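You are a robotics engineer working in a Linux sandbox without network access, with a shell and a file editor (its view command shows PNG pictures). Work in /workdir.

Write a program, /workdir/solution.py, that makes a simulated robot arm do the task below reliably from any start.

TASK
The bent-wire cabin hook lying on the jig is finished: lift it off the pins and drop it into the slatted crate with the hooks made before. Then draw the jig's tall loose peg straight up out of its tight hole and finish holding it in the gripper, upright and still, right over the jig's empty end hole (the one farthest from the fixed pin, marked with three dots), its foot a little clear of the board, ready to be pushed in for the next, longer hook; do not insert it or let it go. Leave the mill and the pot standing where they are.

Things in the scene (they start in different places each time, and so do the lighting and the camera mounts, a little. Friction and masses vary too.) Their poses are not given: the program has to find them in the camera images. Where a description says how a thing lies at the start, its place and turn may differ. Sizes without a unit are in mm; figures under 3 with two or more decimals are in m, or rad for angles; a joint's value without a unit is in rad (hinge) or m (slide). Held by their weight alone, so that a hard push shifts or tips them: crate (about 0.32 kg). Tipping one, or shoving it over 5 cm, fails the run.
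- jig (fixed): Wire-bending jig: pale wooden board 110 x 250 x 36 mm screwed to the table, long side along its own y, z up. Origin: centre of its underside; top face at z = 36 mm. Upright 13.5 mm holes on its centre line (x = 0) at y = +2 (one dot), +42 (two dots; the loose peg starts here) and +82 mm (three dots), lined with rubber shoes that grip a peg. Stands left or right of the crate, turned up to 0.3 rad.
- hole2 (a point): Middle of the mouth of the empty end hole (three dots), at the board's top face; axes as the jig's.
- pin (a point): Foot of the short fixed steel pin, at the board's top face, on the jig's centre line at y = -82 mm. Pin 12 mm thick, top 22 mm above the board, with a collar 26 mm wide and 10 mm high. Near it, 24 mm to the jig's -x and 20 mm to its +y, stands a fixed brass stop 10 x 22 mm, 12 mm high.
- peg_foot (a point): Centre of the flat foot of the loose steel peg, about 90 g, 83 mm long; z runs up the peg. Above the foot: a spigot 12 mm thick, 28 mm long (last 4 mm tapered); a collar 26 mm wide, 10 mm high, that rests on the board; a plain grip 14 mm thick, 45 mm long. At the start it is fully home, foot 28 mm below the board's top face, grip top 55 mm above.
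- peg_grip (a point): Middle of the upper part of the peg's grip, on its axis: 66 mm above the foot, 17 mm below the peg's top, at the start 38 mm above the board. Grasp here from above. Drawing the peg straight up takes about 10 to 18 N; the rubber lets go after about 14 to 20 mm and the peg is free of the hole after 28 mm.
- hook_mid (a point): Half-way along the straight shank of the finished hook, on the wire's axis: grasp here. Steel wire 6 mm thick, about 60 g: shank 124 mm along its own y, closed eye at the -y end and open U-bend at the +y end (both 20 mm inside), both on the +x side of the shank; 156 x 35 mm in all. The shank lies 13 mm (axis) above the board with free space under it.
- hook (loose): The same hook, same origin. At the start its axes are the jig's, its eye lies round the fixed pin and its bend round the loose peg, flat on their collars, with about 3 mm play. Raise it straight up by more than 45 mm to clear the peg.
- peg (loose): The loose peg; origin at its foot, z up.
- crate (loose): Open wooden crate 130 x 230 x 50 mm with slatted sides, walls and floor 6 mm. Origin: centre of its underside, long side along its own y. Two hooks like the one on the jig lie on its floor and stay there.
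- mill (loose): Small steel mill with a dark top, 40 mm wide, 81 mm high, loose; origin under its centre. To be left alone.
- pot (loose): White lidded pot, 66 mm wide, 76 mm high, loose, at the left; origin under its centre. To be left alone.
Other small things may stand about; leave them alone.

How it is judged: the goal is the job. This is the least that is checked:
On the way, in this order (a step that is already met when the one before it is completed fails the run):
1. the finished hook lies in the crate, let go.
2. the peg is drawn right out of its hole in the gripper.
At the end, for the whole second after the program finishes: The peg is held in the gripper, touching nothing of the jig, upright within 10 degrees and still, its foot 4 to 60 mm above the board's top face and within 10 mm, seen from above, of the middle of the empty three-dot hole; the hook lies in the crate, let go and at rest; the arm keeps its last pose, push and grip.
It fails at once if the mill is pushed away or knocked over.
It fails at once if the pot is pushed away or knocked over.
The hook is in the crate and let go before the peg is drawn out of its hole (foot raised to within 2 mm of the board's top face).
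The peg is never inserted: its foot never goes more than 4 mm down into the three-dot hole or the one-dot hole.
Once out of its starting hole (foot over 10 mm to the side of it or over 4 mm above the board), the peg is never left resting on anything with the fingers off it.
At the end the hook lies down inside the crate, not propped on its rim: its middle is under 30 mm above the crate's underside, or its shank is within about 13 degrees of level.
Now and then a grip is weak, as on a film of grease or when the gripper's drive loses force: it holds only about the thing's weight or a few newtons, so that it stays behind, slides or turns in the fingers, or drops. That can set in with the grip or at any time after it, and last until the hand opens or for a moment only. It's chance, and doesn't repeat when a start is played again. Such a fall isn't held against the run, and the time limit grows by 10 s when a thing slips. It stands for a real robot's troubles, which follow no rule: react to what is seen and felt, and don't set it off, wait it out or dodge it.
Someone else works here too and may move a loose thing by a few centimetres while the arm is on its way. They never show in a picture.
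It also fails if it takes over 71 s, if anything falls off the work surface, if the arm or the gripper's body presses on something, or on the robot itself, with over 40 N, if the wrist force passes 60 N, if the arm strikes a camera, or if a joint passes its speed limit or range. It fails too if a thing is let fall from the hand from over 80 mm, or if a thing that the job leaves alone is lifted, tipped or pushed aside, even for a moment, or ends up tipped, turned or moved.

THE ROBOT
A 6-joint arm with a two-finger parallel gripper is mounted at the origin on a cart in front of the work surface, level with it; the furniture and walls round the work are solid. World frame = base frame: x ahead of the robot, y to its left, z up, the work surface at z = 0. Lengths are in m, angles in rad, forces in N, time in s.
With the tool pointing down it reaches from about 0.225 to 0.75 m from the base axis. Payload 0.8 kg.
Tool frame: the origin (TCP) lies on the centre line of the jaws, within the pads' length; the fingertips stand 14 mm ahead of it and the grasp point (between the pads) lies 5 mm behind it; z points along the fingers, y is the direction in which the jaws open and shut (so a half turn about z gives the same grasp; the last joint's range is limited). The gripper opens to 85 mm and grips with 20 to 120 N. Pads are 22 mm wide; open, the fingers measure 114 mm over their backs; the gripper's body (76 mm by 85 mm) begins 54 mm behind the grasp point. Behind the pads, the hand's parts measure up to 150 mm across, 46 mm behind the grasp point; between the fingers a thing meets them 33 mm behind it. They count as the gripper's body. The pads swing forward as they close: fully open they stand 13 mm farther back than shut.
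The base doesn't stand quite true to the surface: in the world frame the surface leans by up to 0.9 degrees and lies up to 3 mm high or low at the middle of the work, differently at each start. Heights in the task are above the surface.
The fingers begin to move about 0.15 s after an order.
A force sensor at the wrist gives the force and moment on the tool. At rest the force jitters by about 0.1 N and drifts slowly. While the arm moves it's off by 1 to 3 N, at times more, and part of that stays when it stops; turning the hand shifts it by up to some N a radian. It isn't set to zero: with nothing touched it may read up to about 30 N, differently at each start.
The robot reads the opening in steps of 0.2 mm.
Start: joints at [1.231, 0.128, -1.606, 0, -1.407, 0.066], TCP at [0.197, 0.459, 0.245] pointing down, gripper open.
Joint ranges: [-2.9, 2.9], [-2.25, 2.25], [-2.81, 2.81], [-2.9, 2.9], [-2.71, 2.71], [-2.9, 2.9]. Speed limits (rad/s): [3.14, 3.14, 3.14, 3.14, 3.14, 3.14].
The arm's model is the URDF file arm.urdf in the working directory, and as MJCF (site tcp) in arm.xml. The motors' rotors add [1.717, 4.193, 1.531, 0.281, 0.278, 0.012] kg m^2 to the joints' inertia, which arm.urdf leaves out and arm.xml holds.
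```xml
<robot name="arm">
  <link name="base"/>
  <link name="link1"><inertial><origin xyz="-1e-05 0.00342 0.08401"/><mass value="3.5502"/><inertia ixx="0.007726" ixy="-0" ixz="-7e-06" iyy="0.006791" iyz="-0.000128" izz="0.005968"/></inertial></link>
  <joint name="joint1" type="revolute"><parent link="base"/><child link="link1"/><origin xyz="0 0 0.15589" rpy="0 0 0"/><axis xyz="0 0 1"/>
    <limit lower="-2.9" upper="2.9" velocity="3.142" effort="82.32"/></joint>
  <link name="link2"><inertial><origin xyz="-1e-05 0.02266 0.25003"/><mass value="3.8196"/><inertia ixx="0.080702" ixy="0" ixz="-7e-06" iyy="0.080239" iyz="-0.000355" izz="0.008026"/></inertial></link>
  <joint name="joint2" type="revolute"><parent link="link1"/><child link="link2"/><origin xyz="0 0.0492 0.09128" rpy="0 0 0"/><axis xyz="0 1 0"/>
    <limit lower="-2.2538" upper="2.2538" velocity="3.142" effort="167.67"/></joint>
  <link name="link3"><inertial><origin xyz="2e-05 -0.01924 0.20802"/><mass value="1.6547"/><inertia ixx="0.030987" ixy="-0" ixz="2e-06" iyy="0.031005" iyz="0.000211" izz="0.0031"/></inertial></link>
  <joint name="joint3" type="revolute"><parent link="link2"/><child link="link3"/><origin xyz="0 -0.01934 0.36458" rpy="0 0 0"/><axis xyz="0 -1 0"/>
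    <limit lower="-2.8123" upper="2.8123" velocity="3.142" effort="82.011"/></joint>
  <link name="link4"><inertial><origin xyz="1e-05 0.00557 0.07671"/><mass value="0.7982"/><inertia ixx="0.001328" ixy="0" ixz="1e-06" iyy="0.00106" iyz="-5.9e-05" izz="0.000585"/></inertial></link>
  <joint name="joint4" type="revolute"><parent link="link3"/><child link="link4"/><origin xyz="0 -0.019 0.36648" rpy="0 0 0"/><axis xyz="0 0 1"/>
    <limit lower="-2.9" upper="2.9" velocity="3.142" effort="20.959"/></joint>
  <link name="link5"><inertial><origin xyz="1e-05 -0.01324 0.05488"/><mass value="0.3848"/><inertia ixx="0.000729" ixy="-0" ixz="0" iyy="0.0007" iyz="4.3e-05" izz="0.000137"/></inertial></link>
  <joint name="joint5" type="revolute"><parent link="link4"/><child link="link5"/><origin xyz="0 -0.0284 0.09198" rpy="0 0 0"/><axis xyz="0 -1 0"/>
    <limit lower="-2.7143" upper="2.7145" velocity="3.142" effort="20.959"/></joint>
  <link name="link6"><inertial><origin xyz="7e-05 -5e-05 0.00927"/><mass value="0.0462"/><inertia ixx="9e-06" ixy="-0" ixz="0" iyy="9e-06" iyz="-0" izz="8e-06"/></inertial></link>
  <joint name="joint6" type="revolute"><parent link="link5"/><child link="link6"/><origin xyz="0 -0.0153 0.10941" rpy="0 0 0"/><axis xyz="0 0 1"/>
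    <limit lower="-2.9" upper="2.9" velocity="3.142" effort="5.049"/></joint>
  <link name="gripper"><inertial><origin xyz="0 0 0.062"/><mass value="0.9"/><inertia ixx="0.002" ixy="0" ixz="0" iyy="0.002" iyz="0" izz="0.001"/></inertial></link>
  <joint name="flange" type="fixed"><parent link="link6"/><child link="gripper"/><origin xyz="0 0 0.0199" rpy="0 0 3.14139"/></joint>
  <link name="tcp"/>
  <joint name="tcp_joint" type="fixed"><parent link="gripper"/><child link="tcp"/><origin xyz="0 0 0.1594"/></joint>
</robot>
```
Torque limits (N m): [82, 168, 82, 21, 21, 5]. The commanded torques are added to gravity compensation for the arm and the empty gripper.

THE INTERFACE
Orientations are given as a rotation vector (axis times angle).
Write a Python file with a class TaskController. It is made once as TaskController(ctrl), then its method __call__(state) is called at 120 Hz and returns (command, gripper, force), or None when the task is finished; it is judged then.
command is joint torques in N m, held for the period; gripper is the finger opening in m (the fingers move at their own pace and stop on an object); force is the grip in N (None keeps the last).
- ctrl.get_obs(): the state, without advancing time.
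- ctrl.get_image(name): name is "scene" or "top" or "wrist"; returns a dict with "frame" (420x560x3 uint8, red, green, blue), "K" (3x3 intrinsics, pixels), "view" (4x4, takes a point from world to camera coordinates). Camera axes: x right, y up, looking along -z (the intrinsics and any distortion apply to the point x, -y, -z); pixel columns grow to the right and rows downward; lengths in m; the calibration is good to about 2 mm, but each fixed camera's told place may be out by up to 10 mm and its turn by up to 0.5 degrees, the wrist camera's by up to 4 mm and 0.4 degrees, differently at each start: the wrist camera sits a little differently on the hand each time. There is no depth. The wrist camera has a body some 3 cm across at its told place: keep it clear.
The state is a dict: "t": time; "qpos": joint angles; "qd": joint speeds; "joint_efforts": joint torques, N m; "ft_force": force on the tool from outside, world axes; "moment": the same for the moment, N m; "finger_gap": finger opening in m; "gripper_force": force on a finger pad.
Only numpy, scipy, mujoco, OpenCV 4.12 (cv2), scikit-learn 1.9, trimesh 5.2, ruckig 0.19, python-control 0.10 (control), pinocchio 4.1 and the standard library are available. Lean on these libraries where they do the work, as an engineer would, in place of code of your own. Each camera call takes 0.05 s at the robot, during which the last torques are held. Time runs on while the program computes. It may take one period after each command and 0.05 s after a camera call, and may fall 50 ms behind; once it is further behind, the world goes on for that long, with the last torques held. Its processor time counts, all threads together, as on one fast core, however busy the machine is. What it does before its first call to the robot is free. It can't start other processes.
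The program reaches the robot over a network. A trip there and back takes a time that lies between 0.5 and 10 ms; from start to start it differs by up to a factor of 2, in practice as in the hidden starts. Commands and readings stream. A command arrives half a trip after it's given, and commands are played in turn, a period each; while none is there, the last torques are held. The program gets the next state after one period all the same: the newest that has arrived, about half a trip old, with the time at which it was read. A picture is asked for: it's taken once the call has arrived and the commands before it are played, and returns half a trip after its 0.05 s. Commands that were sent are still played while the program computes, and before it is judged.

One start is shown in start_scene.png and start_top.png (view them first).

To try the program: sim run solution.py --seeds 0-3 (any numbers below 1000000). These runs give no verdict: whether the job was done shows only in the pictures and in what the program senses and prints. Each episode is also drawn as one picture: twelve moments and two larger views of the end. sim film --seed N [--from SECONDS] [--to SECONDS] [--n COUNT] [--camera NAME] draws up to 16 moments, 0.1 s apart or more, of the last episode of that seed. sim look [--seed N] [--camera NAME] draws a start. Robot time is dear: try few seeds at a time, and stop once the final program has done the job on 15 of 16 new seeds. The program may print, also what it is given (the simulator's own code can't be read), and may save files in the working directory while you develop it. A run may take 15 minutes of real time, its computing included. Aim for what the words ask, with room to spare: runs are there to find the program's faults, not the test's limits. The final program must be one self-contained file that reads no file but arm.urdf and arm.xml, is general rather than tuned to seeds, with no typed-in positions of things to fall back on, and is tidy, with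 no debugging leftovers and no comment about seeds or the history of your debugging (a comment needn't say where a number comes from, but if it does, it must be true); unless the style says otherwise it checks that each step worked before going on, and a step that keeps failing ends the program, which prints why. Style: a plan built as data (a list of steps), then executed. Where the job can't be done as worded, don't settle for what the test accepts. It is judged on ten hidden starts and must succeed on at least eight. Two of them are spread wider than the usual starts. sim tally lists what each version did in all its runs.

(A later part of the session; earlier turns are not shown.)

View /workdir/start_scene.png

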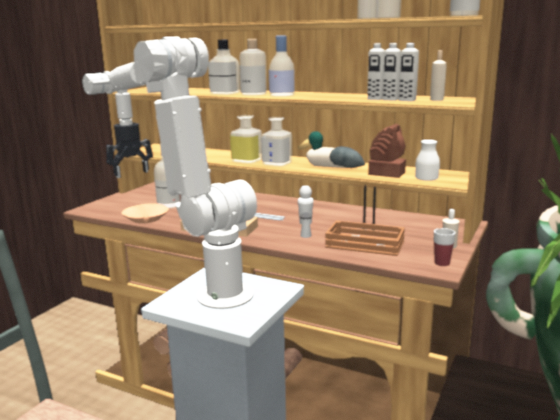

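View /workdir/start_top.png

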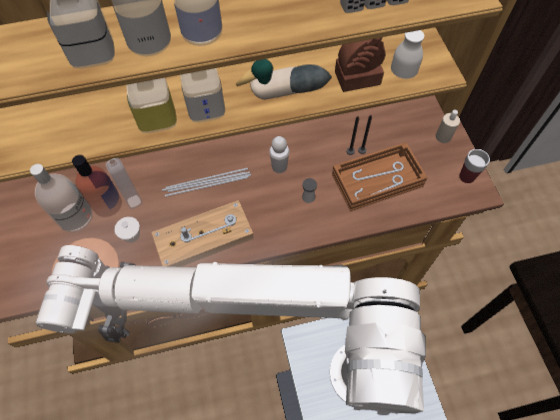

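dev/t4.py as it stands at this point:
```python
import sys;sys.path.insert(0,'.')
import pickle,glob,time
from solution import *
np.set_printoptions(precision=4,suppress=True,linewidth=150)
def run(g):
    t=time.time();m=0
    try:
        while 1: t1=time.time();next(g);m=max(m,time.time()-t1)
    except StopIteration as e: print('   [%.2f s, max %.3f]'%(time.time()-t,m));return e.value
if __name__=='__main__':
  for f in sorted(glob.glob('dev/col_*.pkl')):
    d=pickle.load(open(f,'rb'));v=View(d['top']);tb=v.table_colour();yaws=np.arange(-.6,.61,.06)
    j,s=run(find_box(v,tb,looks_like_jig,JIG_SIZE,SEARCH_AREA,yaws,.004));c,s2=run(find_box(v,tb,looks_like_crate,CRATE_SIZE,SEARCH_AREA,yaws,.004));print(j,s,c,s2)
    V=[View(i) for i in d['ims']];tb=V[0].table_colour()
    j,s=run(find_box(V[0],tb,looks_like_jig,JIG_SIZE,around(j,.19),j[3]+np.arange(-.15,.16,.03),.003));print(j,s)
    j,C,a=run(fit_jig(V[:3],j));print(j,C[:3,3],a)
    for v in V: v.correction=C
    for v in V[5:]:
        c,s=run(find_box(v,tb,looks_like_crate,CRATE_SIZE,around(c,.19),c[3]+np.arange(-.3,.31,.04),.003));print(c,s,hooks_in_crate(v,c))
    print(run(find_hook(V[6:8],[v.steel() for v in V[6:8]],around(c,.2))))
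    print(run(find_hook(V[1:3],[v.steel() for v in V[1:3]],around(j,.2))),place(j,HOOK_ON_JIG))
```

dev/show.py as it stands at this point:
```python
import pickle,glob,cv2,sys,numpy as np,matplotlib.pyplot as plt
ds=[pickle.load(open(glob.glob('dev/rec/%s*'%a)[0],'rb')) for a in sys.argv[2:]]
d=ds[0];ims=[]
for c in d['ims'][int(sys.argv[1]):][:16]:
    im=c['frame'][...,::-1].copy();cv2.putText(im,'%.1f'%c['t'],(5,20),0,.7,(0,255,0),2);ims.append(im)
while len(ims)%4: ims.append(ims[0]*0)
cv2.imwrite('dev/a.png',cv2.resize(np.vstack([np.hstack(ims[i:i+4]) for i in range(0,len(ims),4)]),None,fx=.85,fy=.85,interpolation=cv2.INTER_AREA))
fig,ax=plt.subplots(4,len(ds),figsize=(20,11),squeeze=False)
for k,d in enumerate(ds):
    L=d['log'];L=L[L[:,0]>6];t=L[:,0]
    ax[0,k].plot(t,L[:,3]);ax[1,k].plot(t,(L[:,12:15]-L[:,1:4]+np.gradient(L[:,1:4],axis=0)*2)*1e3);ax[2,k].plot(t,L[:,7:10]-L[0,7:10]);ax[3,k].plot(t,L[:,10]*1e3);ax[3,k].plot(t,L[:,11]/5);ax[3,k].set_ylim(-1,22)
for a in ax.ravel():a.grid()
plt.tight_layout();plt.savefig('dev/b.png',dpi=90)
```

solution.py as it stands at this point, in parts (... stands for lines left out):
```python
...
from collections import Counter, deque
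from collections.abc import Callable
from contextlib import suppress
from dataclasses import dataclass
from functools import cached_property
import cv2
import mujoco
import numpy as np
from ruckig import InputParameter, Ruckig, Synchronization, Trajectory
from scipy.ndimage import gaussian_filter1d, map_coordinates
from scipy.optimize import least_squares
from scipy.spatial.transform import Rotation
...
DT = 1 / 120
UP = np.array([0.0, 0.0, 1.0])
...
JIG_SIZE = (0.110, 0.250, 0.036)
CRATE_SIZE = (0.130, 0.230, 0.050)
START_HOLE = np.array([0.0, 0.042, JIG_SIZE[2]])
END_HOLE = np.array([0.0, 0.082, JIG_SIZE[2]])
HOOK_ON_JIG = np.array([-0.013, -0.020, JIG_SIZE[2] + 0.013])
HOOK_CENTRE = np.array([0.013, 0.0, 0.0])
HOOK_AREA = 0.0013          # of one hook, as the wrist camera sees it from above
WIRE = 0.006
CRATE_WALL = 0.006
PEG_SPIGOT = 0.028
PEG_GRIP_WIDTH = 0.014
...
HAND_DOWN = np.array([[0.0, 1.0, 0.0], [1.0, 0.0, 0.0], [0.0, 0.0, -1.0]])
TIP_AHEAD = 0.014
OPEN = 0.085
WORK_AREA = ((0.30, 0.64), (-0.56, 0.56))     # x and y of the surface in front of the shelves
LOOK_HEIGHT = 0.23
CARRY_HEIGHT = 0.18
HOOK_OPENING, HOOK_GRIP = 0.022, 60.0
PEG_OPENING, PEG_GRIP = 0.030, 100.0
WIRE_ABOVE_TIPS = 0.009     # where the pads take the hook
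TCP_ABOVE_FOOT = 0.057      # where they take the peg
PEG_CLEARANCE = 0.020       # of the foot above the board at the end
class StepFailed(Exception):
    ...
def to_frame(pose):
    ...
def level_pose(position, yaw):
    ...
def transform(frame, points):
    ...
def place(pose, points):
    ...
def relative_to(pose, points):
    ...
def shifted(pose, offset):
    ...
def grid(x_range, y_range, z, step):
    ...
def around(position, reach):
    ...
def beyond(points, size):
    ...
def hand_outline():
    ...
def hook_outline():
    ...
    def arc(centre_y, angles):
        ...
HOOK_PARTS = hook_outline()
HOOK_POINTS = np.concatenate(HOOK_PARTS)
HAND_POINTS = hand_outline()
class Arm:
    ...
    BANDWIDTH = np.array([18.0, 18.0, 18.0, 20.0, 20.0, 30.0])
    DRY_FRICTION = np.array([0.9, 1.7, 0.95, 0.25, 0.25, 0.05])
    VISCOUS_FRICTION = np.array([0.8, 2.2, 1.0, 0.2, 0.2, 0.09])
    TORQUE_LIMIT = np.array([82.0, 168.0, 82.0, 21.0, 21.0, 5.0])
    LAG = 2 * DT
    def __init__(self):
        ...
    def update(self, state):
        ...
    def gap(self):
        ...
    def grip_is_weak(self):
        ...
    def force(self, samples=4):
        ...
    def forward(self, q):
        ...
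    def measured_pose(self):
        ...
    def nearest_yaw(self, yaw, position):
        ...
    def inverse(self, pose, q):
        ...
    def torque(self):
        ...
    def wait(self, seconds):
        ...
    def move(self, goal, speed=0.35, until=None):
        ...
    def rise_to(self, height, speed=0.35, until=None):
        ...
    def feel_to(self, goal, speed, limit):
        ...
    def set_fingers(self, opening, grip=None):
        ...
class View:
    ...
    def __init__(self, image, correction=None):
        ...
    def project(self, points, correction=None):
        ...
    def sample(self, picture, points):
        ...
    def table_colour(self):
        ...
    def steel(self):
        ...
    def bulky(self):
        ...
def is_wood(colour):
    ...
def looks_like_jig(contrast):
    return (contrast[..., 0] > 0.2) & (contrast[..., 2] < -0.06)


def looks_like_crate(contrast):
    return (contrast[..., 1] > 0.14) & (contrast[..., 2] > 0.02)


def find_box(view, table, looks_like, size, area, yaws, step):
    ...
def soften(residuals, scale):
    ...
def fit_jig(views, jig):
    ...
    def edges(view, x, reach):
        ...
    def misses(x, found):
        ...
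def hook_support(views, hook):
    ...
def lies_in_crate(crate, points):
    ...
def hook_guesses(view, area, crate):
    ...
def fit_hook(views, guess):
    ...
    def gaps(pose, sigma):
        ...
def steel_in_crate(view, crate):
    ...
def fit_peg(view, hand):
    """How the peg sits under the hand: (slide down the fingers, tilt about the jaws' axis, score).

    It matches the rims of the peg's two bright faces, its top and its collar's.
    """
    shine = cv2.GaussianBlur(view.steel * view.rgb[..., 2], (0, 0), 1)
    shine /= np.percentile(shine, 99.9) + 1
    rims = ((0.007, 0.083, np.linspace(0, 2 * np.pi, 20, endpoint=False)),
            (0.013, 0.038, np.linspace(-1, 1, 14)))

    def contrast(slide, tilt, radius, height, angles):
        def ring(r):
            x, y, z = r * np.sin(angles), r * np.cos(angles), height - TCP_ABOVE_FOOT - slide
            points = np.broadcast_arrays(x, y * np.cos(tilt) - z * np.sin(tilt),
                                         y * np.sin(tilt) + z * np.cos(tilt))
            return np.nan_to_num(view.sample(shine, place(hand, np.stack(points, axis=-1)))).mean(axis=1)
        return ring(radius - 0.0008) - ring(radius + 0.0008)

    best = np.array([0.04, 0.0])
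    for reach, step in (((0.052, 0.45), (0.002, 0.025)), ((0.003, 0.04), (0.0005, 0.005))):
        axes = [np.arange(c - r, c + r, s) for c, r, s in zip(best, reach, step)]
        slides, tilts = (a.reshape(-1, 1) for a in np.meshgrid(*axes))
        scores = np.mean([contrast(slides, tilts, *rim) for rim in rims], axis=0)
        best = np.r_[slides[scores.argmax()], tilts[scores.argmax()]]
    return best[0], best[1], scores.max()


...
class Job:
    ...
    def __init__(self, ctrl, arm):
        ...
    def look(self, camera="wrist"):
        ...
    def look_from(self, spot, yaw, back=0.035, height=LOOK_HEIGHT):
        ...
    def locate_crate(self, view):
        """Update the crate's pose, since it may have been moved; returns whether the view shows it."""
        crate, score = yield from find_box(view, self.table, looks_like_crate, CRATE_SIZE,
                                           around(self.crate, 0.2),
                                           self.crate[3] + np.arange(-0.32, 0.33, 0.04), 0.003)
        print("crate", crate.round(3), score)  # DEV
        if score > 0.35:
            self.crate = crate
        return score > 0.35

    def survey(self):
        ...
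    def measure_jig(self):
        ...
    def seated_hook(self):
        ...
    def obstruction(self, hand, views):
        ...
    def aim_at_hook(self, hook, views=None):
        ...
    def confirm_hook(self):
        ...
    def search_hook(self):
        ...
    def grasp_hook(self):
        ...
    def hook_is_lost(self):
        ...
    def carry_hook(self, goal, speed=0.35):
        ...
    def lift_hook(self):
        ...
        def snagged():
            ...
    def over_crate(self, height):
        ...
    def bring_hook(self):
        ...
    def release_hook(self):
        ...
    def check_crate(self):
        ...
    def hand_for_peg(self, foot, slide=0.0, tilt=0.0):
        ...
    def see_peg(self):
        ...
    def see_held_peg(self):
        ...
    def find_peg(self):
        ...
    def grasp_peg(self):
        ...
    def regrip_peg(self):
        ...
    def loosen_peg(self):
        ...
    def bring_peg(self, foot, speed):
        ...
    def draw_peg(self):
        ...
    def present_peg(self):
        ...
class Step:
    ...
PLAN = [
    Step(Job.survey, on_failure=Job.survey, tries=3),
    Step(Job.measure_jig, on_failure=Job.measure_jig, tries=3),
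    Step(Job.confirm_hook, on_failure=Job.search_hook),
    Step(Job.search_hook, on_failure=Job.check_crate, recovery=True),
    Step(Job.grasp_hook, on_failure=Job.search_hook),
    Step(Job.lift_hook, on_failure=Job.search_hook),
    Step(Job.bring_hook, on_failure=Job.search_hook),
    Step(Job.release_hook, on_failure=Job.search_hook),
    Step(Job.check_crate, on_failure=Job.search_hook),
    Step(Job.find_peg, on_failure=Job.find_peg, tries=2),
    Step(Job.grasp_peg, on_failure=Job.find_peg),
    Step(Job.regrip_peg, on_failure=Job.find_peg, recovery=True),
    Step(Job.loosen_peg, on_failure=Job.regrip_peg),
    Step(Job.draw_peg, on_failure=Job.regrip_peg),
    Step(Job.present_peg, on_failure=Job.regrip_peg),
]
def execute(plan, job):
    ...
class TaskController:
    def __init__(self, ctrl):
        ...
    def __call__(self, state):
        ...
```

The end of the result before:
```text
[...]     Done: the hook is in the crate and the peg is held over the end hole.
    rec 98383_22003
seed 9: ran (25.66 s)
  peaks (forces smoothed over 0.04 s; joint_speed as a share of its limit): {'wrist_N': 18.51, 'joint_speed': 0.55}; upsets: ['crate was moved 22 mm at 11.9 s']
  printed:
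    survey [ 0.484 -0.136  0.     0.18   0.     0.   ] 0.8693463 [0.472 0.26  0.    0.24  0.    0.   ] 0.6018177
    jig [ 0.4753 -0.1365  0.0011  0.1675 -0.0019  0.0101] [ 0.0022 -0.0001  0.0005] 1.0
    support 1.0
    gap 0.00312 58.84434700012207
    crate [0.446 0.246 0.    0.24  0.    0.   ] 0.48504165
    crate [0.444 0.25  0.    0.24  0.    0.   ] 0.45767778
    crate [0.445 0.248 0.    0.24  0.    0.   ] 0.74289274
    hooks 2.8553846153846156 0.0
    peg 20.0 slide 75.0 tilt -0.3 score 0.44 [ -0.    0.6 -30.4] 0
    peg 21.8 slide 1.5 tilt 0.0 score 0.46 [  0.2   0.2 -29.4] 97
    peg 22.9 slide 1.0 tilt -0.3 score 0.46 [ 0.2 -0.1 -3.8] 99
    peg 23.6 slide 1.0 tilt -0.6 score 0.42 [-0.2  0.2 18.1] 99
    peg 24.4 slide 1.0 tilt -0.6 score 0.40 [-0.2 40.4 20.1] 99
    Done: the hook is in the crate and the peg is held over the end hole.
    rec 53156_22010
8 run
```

```bash
cd /workdir; cat > dev/t7.py <<'E'
import sys;sys.path[:0]=['.','dev']
from t4 import *
np.set_printoptions(precision=2);tiles=[]
for f in sorted(glob.glob('dev/rec/*')):
    d=pickle.load(open(f,'rb'))
    if len(d['ims'])<9: continue
    top=View(d['ims'][0]);V=[View(i,d['corr']) for i in d['ims'][1:]];tt=top.table_colour();tw=V[0].table_colour()
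    def st(v,p,size,t):
        c=v.sample(v.colour,place(p,grid((-size[0]/2+.01,size[0]/2-.01),(-size[1]/2+.01,size[1]/2-.01),size[2],.003))).reshape(-1,3);return np.median(c[is_wood(c)],0)-t
    print(f[8:13],'top',tt,'jig',st(top,d['jig'],JIG_SIZE,tt),'cr',st(top,d['crate'],CRATE_SIZE,tt),'| wr',tw,'jig',st(V[0],d['jig'],JIG_SIZE,tw),'cr',st(V[5],d['crate'],CRATE_SIZE,tw),V[5].table_colour()-tw)
    if f[8:13] in('52668','42223'):
        for k in(3,5):tiles.append(np.vstack([d['ims'][k+1]['frame'][...,::-1],np.dstack([looks_like_crate(V[k].colour-tw).astype('uint8')*255]*3)]))
cv2.imwrite('dev/a.png',np.hstack(tiles[-4:]))
E
python dev/t7.py
```

View /workdir/dev/a.png

```text
13657 top [4.75 0.54 0.31] jig [ 0.53 -0.05 -0.15] cr [-0.01  0.22  0.07] | wr [4.71 0.62 0.33] jig [ 0.51 -0.02 -0.14] cr [0.1  0.26 0.08] [0.09 0.01 0.01]
20979 top [4.64 0.47 0.3 ] jig [ 0.51 -0.06 -0.13] cr [-0.    0.23  0.04] | wr [4.85 0.53 0.31] jig [ 0.5  -0.09 -0.19] cr [0.02 0.3  0.04] [0.01 0.01 0.01]
25017 top [4.63 0.51 0.32] jig [ 0.5 -0.  -0.1] cr [0.01 0.22 0.05] | wr [4.69 0.59 0.34] jig [ 0.48  0.01 -0.11] cr [0.05 0.29 0.05] [0.05 0.   0.01]
42223 top [4.77 0.5  0.32] jig [ 0.58 -0.11 -0.18] cr [0.01 0.19 0.03] | wr [4.74 0.59 0.33] jig [ 0.6  -0.09 -0.18] cr [0.09 0.27 0.04] [0.03 0.01 0.01]
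46267 top [4.76 0.51 0.31] jig [ 0.44 -0.04 -0.1 ] cr [0.08 0.2  0.05] | wr [4.58 0.56 0.32] jig [ 0.45 -0.01 -0.08] cr [0.21 0.28 0.06] [0.12 0.01 0.01]
52668 top [4.65 0.49 0.3 ] jig [ 0.48 -0.03 -0.1 ] cr [0.12 0.19 0.02] | wr [4.75 0.58 0.34] jig [ 0.47 -0.04 -0.13] cr [0.18 0.26 0.02] [0.07 0.01 0.01]
53156 top [4.66 0.49 0.31] jig [ 0.42 -0.   -0.08] cr [0.07 0.23 0.04] | wr [4.77 0.57 0.33] jig [ 0.38  0.01 -0.08] cr [0.08 0.25 0.04] [0.04 0.   0.01]
95343 top [4.64 0.5  0.31] jig [ 0.48 -0.03 -0.1 ] cr [0.08 0.2  0.04] | wr [4.84 0.56 0.32] jig [ 0.45 -0.05 -0.14] cr [0.16 0.25 0.04] [0.07 0.01 0.01]
96550 top [4.77 0.52 0.32] jig [ 0.54 -0.07 -0.16] cr [0.07 0.21 0.03] | wr [4.64 0.58 0.33] jig [ 0.51  0.   -0.12] cr [0.19 0.29 0.03] [0.13 0.   0.01]
98383 top [4.71 0.46 0.3 ] jig [ 0.48 -0.03 -0.1 ] cr [0.04 0.22 0.04] | wr [4.77 0.51 0.3 ] jig [ 0.44 -0.02 -0.11] cr [0.09 0.29 0.05] [0.06 0.01 0.01]
```

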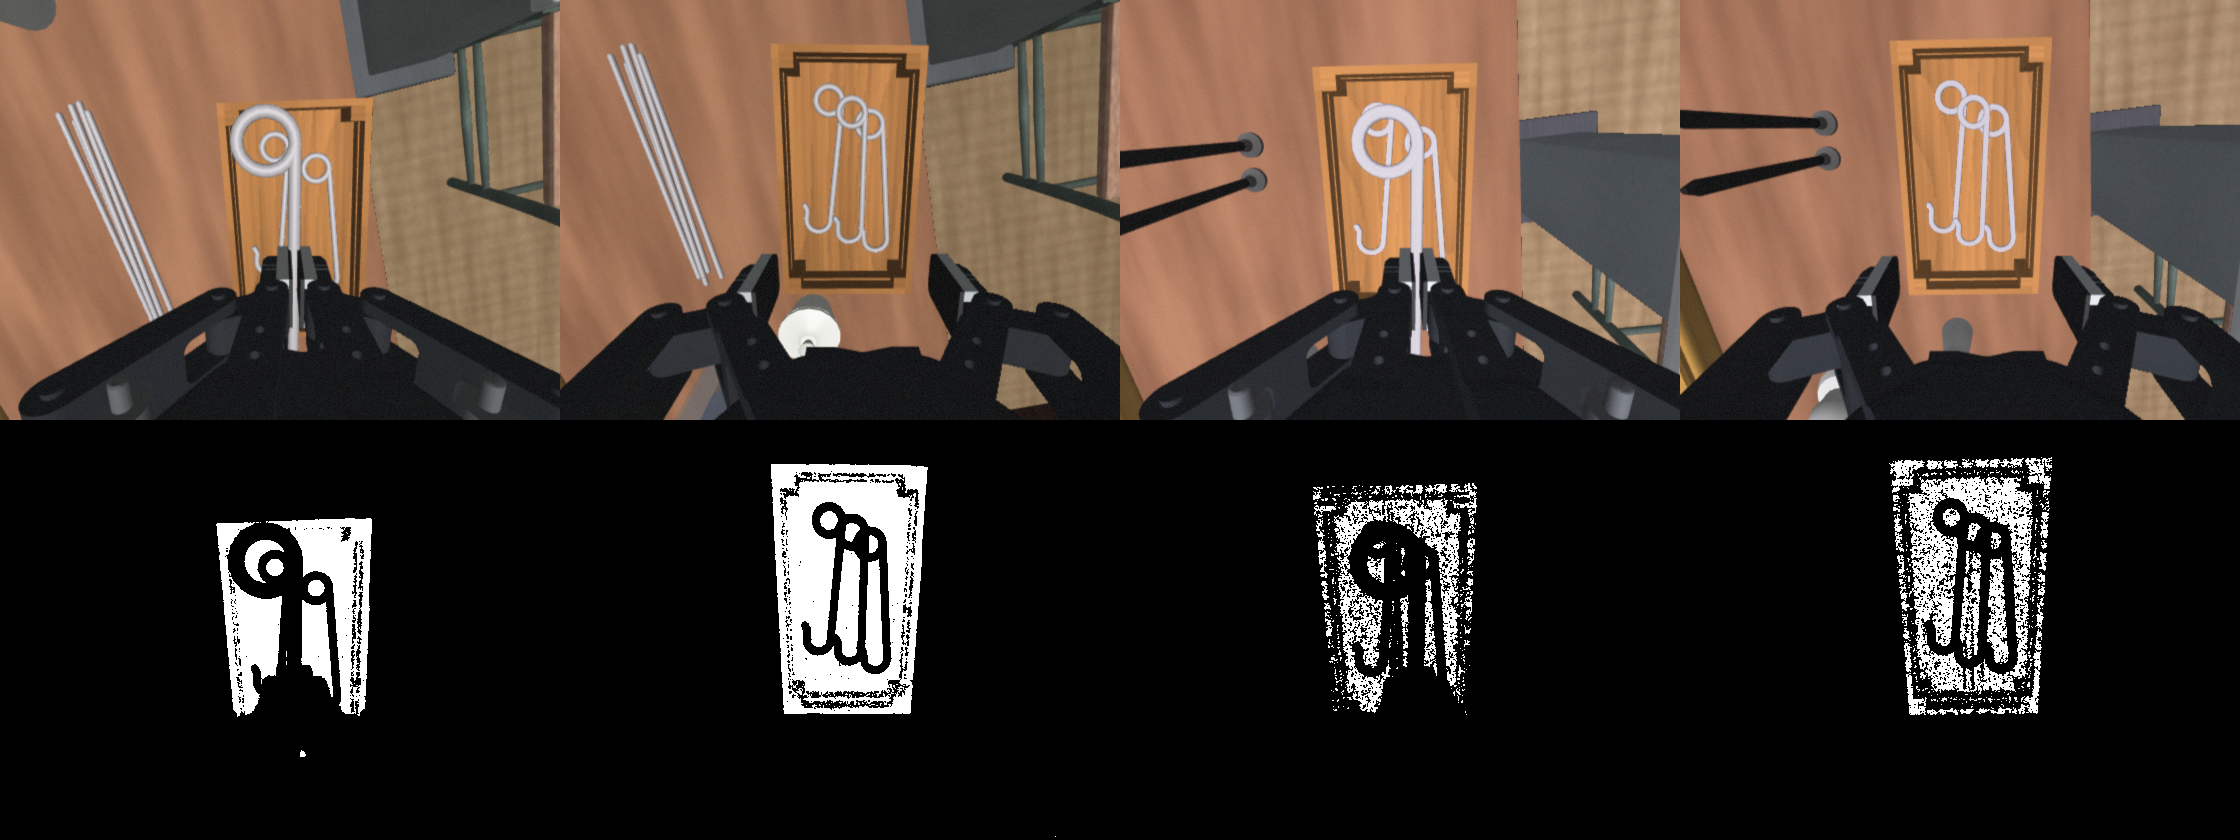

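```bash
cd /workdir; python - <<'E'
s=open('solution.py').read()
def rep(a,b,n=1):
    global s
    assert s.count(a)==n,(a,s.count(a)); s=s.replace(a,b)
rep('contrast[..., 2] < -0.06','contrast[..., 2] < -0.035')
rep('(contrast[..., 1] > 0.14) & (contrast[..., 2] > 0.02)','(contrast[..., 1] > 0.11) & (contrast[..., 2] > -0.03)')
rep('score > 0.35','score > 0.3',2)
rep('(((0.052, 0.45), (0.002, 0.025)), ((0.003, 0.04), (0.0005, 0.005)))','(((0.052, 0.45), (0.002, 0.025)), ((0.005, 0.09), (0.0005, 0.006)))')
open('solution.py','w').write(s)
E
cat > dev/fault.py <<'E'

import os as _os
def _pick():
    for i,f in enumerate(FAULTS):
        try: _os.mkdir('/workdir/dev/lock/%d'%i); return f
        except FileExistsError: pass
_F={}
def FAULT(s, st, r):
    if not _F: _F.update(kind=_pick(), t0=None); print('FAULT', _F['kind'])
    kind,val,dur=_F['kind']; a,j=s.arm,s.job; p=a.pose
    hook=0.002<a.gap<0.007 and a.opening==0; peg=0.009<a.gap<0.015 and a.opening==0 and j.peg_foot is not None
    if _F['t0'] is None:
        if kind=='hz': go=hook and p[2]-j.hook_grasp[2]>val
        if kind=='hy': go=hook and p[2]>.17 and abs(p[1]-j.hook_grasp[1])>val*abs(j.crate[1]-j.hook_grasp[1])
        if kind=='pz': go=peg and relative_to(j.jig,p[:3])[2]-0.036-TCP_ABOVE_FOOT>val
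        if kind=='py': go=peg and relative_to(j.jig,p[:3])[1]-0.042>val
        if go: _F['t0']=st['t']; print('inject',st['t'])
    elif st['t']-_F['t0']<dur: return r[0],(0.012 if kind[0]=='h' else 0.0145),r[2]
    return r
E
cat > dev/frun.sh <<'E'
rm -rf dev/lock; mkdir dev/lock; (cat solution.py dev/wrap.py; echo "FAULTS=$2"; cat dev/fault.py) > dev/frun.py; sim run dev/frun.py --seeds $1 | grep -v -e survey -e '  jig' -e support
E
sh dev/frun.sh 10-13 "[('hz',.01,.3),('hz',.07,.3),('hy',.2,.3),('hy',.6,.3)]"
```

```text
seed 10: ran (35.15 s)
  peaks (forces smoothed over 0.04 s; joint_speed as a share of its limit): {'wrist_N': 18.73, 'joint_speed': 0.59}
  printed:
    FAULT ('hz', 0.07, 0.3)
    gap 0.003315 58.76741588115692
    inject 9.2583
    9.9 s: bring_hook failed: the hook slipped out of the fingers.
      guess [0.445 0.239 0.045 6.074 0.    0.   ] [ 0.445  0.237  0.048  6.067 -0.     0.016] 1.0
    gap 0.003315 58.748964071273804
    crate [ 0.465 -0.284  0.     0.2    0.     0.   ] 0.582963
    crate [ 0.463 -0.283  0.     0.2    0.     0.   ] 0.5644081
    crate [ 0.464 -0.285  0.     0.2    0.     0.   ] 0.8305011
    hooks 2.5876923076923077 0.0
    peg 29.5 slide 75.5 tilt -0.3 score 0.42 [ -0.1  -0.8 -30.9] 0
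    peg 31.3 slide 3.0 tilt 3.8 score 0.44 [  0.1   4.1 -30.7] 97
    peg 32.4 slide 0.5 tilt -0.7 score 0.43 [ 0.1 -0.4 -1.9] 99
    peg 33.1 slide 1.0 tilt -0.6 score 0.41 [-0.3 -0.4 17.5] 99
    peg 33.9 slide 1.0 tilt -0.3 score 0.34 [ 0.2 40.6 20.1] 99
    Done: the hook is in the crate and the peg is held over the end hole.
    rec 29729_22251
seed 11: ran (48.78 s)
  peaks (forces smoothed over 0.04 s; joint_speed as a share of its limit): {'wrist_N': 20.2, 'joint_speed': 0.6}
  printed:
    FAULT ('hy', 0.6, 0.3)
    gap 0.00312 58.83487164974213
    10.1 s: lift_hook failed: the grip on the hook went weak.
      guess [0.435 0.288 0.005 2.827 0.    3.142] [ 0.434  0.272  0.038  2.848 -0.008  3.835] 0.9790133
    obstruction [np.int64(0), np.int64(1), np.int64(0), np.int64(0), np.int64(0), np.int64(3), np.int64(3)]
    touched 0.0031086226752041063
    gap 0.003315 58.72547686100006
    inject 21.65
    22.4 s: bring_hook failed: the hook slipped out of the fingers.
    crate [ 0.453 -0.294  0.    -0.24   0.     0.   ] 0.83844644
      guess [ 0.453 -0.224  0.045  0.733  0.     3.142] [ 0.456 -0.224  0.034  0.834  0.281  2.812] 1.0
    obstruction [np.int64(0), np.int64(0), np.int64(0), np.int64(0), np.int64(4), np.int64(0), np.int64(10)]
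    gap 0.00312 58.67255687713623
    crate [ 0.454 -0.296  0.    -0.24   0.     0.   ] 0.6304641
    crate [ 0.455 -0.295  0.    -0.24   0.     0.   ] 0.57888484
    crate [ 0.453 -0.294  0.    -0.24   0.     0.   ] 0.86375374
    hooks 2.5653846153846156 0.0
    peg 40.8 slide 76.0 tilt -0.3 score 0.47 [ -0.1   0.8 -31.4] 0
    peg 42.6 slide 1.5 tilt -0.7 score 0.46 [  0.    0.8 -29.3] 97
    peg 43.4 slide 5.0 tilt -1.4 score 0.46 [  0.6   1.5 -11.8] 6
    43.4 s: loosen_peg failed: the grip on the peg is weak.
    peg 43.6 slide 5.5 tilt -1.1 score 0.47 [  0.6   1.3 -12.3] 6
    peg 45.0 slide 14.5 tilt -1.8 score 0.51 [  0.1   2.2 -27.4] 97
    peg 46.0 slide 14.5 tilt -1.8 score 0.51 [ 0.   2.1 -5.4] 97
    peg 46.7 slide 14.5 tilt -1.8 score 0.51 [ 0.1  2.2 20.2] 97
    peg 47.5 slide 14.5 tilt -1.8 score 0.43 [-0.1 40.5 20. ] 97
    Done: the hook is in the crate and the peg is held over the end hole.
    rec 29979_22335
seed 12: ran (36.49 s)
  peaks (forces smoothed over 0.04 s; joint_speed as a share of its limit): {'wrist_N': 20.57, 'joint_speed': 0.74}
  printed:
    FAULT ('hy', 0.2, 0.3)
    gap 0.00312 58.84668231010437
    inject 11.375
    12.1 s: bring_hook failed: the hook slipped out of the fingers.
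    crate [ 0.451  0.227  0.    -0.24   0.     0.   ] 0.8598224
      guess [ 4.20e-01 -9.00e-03  5.00e-03  5.76e+00  0.00e+00  0.00e+00] [ 4.190e-01 -8.000e-03  5.000e-03  5.753e+00  6.000e-03 -0.000e+00] 1.0
    obstruction [np.int64(0), np.int64(0), np.int64(0), np.int64(0), np.int64(0), np.int64(0), np.int64(0)]
    touched 0.005536647939916695
    gap 0.002535 59.65937554836273
    crate [ 0.449  0.228  0.    -0.24   0.     0.   ] 0.5969552
    crate [ 0.45   0.226  0.    -0.24   0.     0.   ] 0.5704139
    crate [ 0.451  0.227  0.    -0.24   0.     0.   ] 0.84094006
    hooks 2.8892307692307693 0.0
    peg 30.9 slide 74.5 tilt 0.3 score 0.50 [ -0.1   0.5 -29.9] 0
    peg 32.7 slide 1.0 tilt -0.7 score 0.48 [  0.1  -0.6 -28.9] 97
    peg 33.7 slide 1.0 tilt -0.7 score 0.47 [ 0.5 -0.7 -4.1] 100
    peg 34.4 slide 1.0 tilt -0.7 score 0.47 [-0.1 -0.7 17.9] 100
    peg 35.2 slide 1.0 tilt -0.7 score 0.47 [ 0.3 40.  20.1] 100
    Done: the hook is in the crate and the peg is held over the end hole.
    rec 35766_22245
seed 13: ran (35.82 s)
  peaks (forces smoothed over 0.04 s; joint_speed as a share of its limit): {'wrist_N': 18.27, 'joint_speed': 0.58}; upsets: ['crate was moved 32 mm at 1.6 s']
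  printed:
    FAULT ('hz', 0.01, 0.3)
    gap 0.002925 58.86865675449371
    inject 9.5083
    10.1 s: lift_hook failed: the hook slipped out of the fingers.
      guess [ 0.455 -0.169  0.045  6.178  0.     0.   ] [ 4.540e-01 -1.690e-01  4.800e-02  6.146e+00 -2.000e-03 -1.000e-02] 1.0
    gap 0.002925 58.852660059928894
    crate [ 0.488  0.149  0.    -0.3    0.     0.   ] 0.46300524
    crate [ 0.489  0.15   0.    -0.3    0.     0.   ] 0.528869
    crate [ 0.487  0.148  0.    -0.3    0.     0.   ] 0.81832683
    hooks 2.8607692307692307 0.0
    peg 28.9 slide 75.0 tilt -0.3 score 0.50 [ -0.   -0.8 -30.4] 0
    peg 30.7 slide 2.5 tilt 3.6 score 0.48 [  0.    3.7 -30.4] 40
    30.7 s: loosen_peg failed: the grip on the peg is weak.
    peg 30.9 slide 2.5 tilt 3.6 score 0.46 [  0.    3.7 -30.4] 2
    peg 31.9 slide 1.0 tilt 3.9 score 0.48 [  0.2   4.  -30.8] 97
    peg 33.1 slide -1.5 tilt -0.4 score 0.45 [ 0.3 -0.2 -2.4] 100
    peg 33.8 slide -1.5 tilt -0.7 score 0.45 [-0.1 -0.6 18.2] 100
    peg 34.5 slide -1.5 tilt -0.4 score 0.42 [ 0.3 40.4 20.1] 100
    Done: the hook is in the crate and the peg is held over the end hole.
    rec 78199_22263
seed 10 drawn, picture: /workdir/pics/film_25_10.png
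seed 11 drawn, picture: /workdir/pics/film_25_11.png
seed 12 drawn, picture: /workdir/pics/film_25_12.png
seed 13 drawn, picture: /workdir/pics/film_25_13.png
4 run
```

```bash
cd /workdir; python dev/show.py 4 29979; cp dev/a.png dev/c.png; python - <<'E'
import pickle,glob,cv2,numpy as np
T=[]
for tag,ks in(('29729',(-4,-3,-1)),('78199',(-5,-3)),('29979',(-7,-5,-4))):
    d=pickle.load(open(glob.glob('dev/rec/%s*'%tag)[0],'rb'))
    for k in ks: T.append(cv2.resize(d['ims'][k]['frame'][190:340,230:350,::-1],None,fx=2,fy=2))
cv2.imwrite('dev/a.png',np.hstack(T))
E
```

View /workdir/dev/c.png

View /workdir/dev/b.png

View /workdir/dev/a.png

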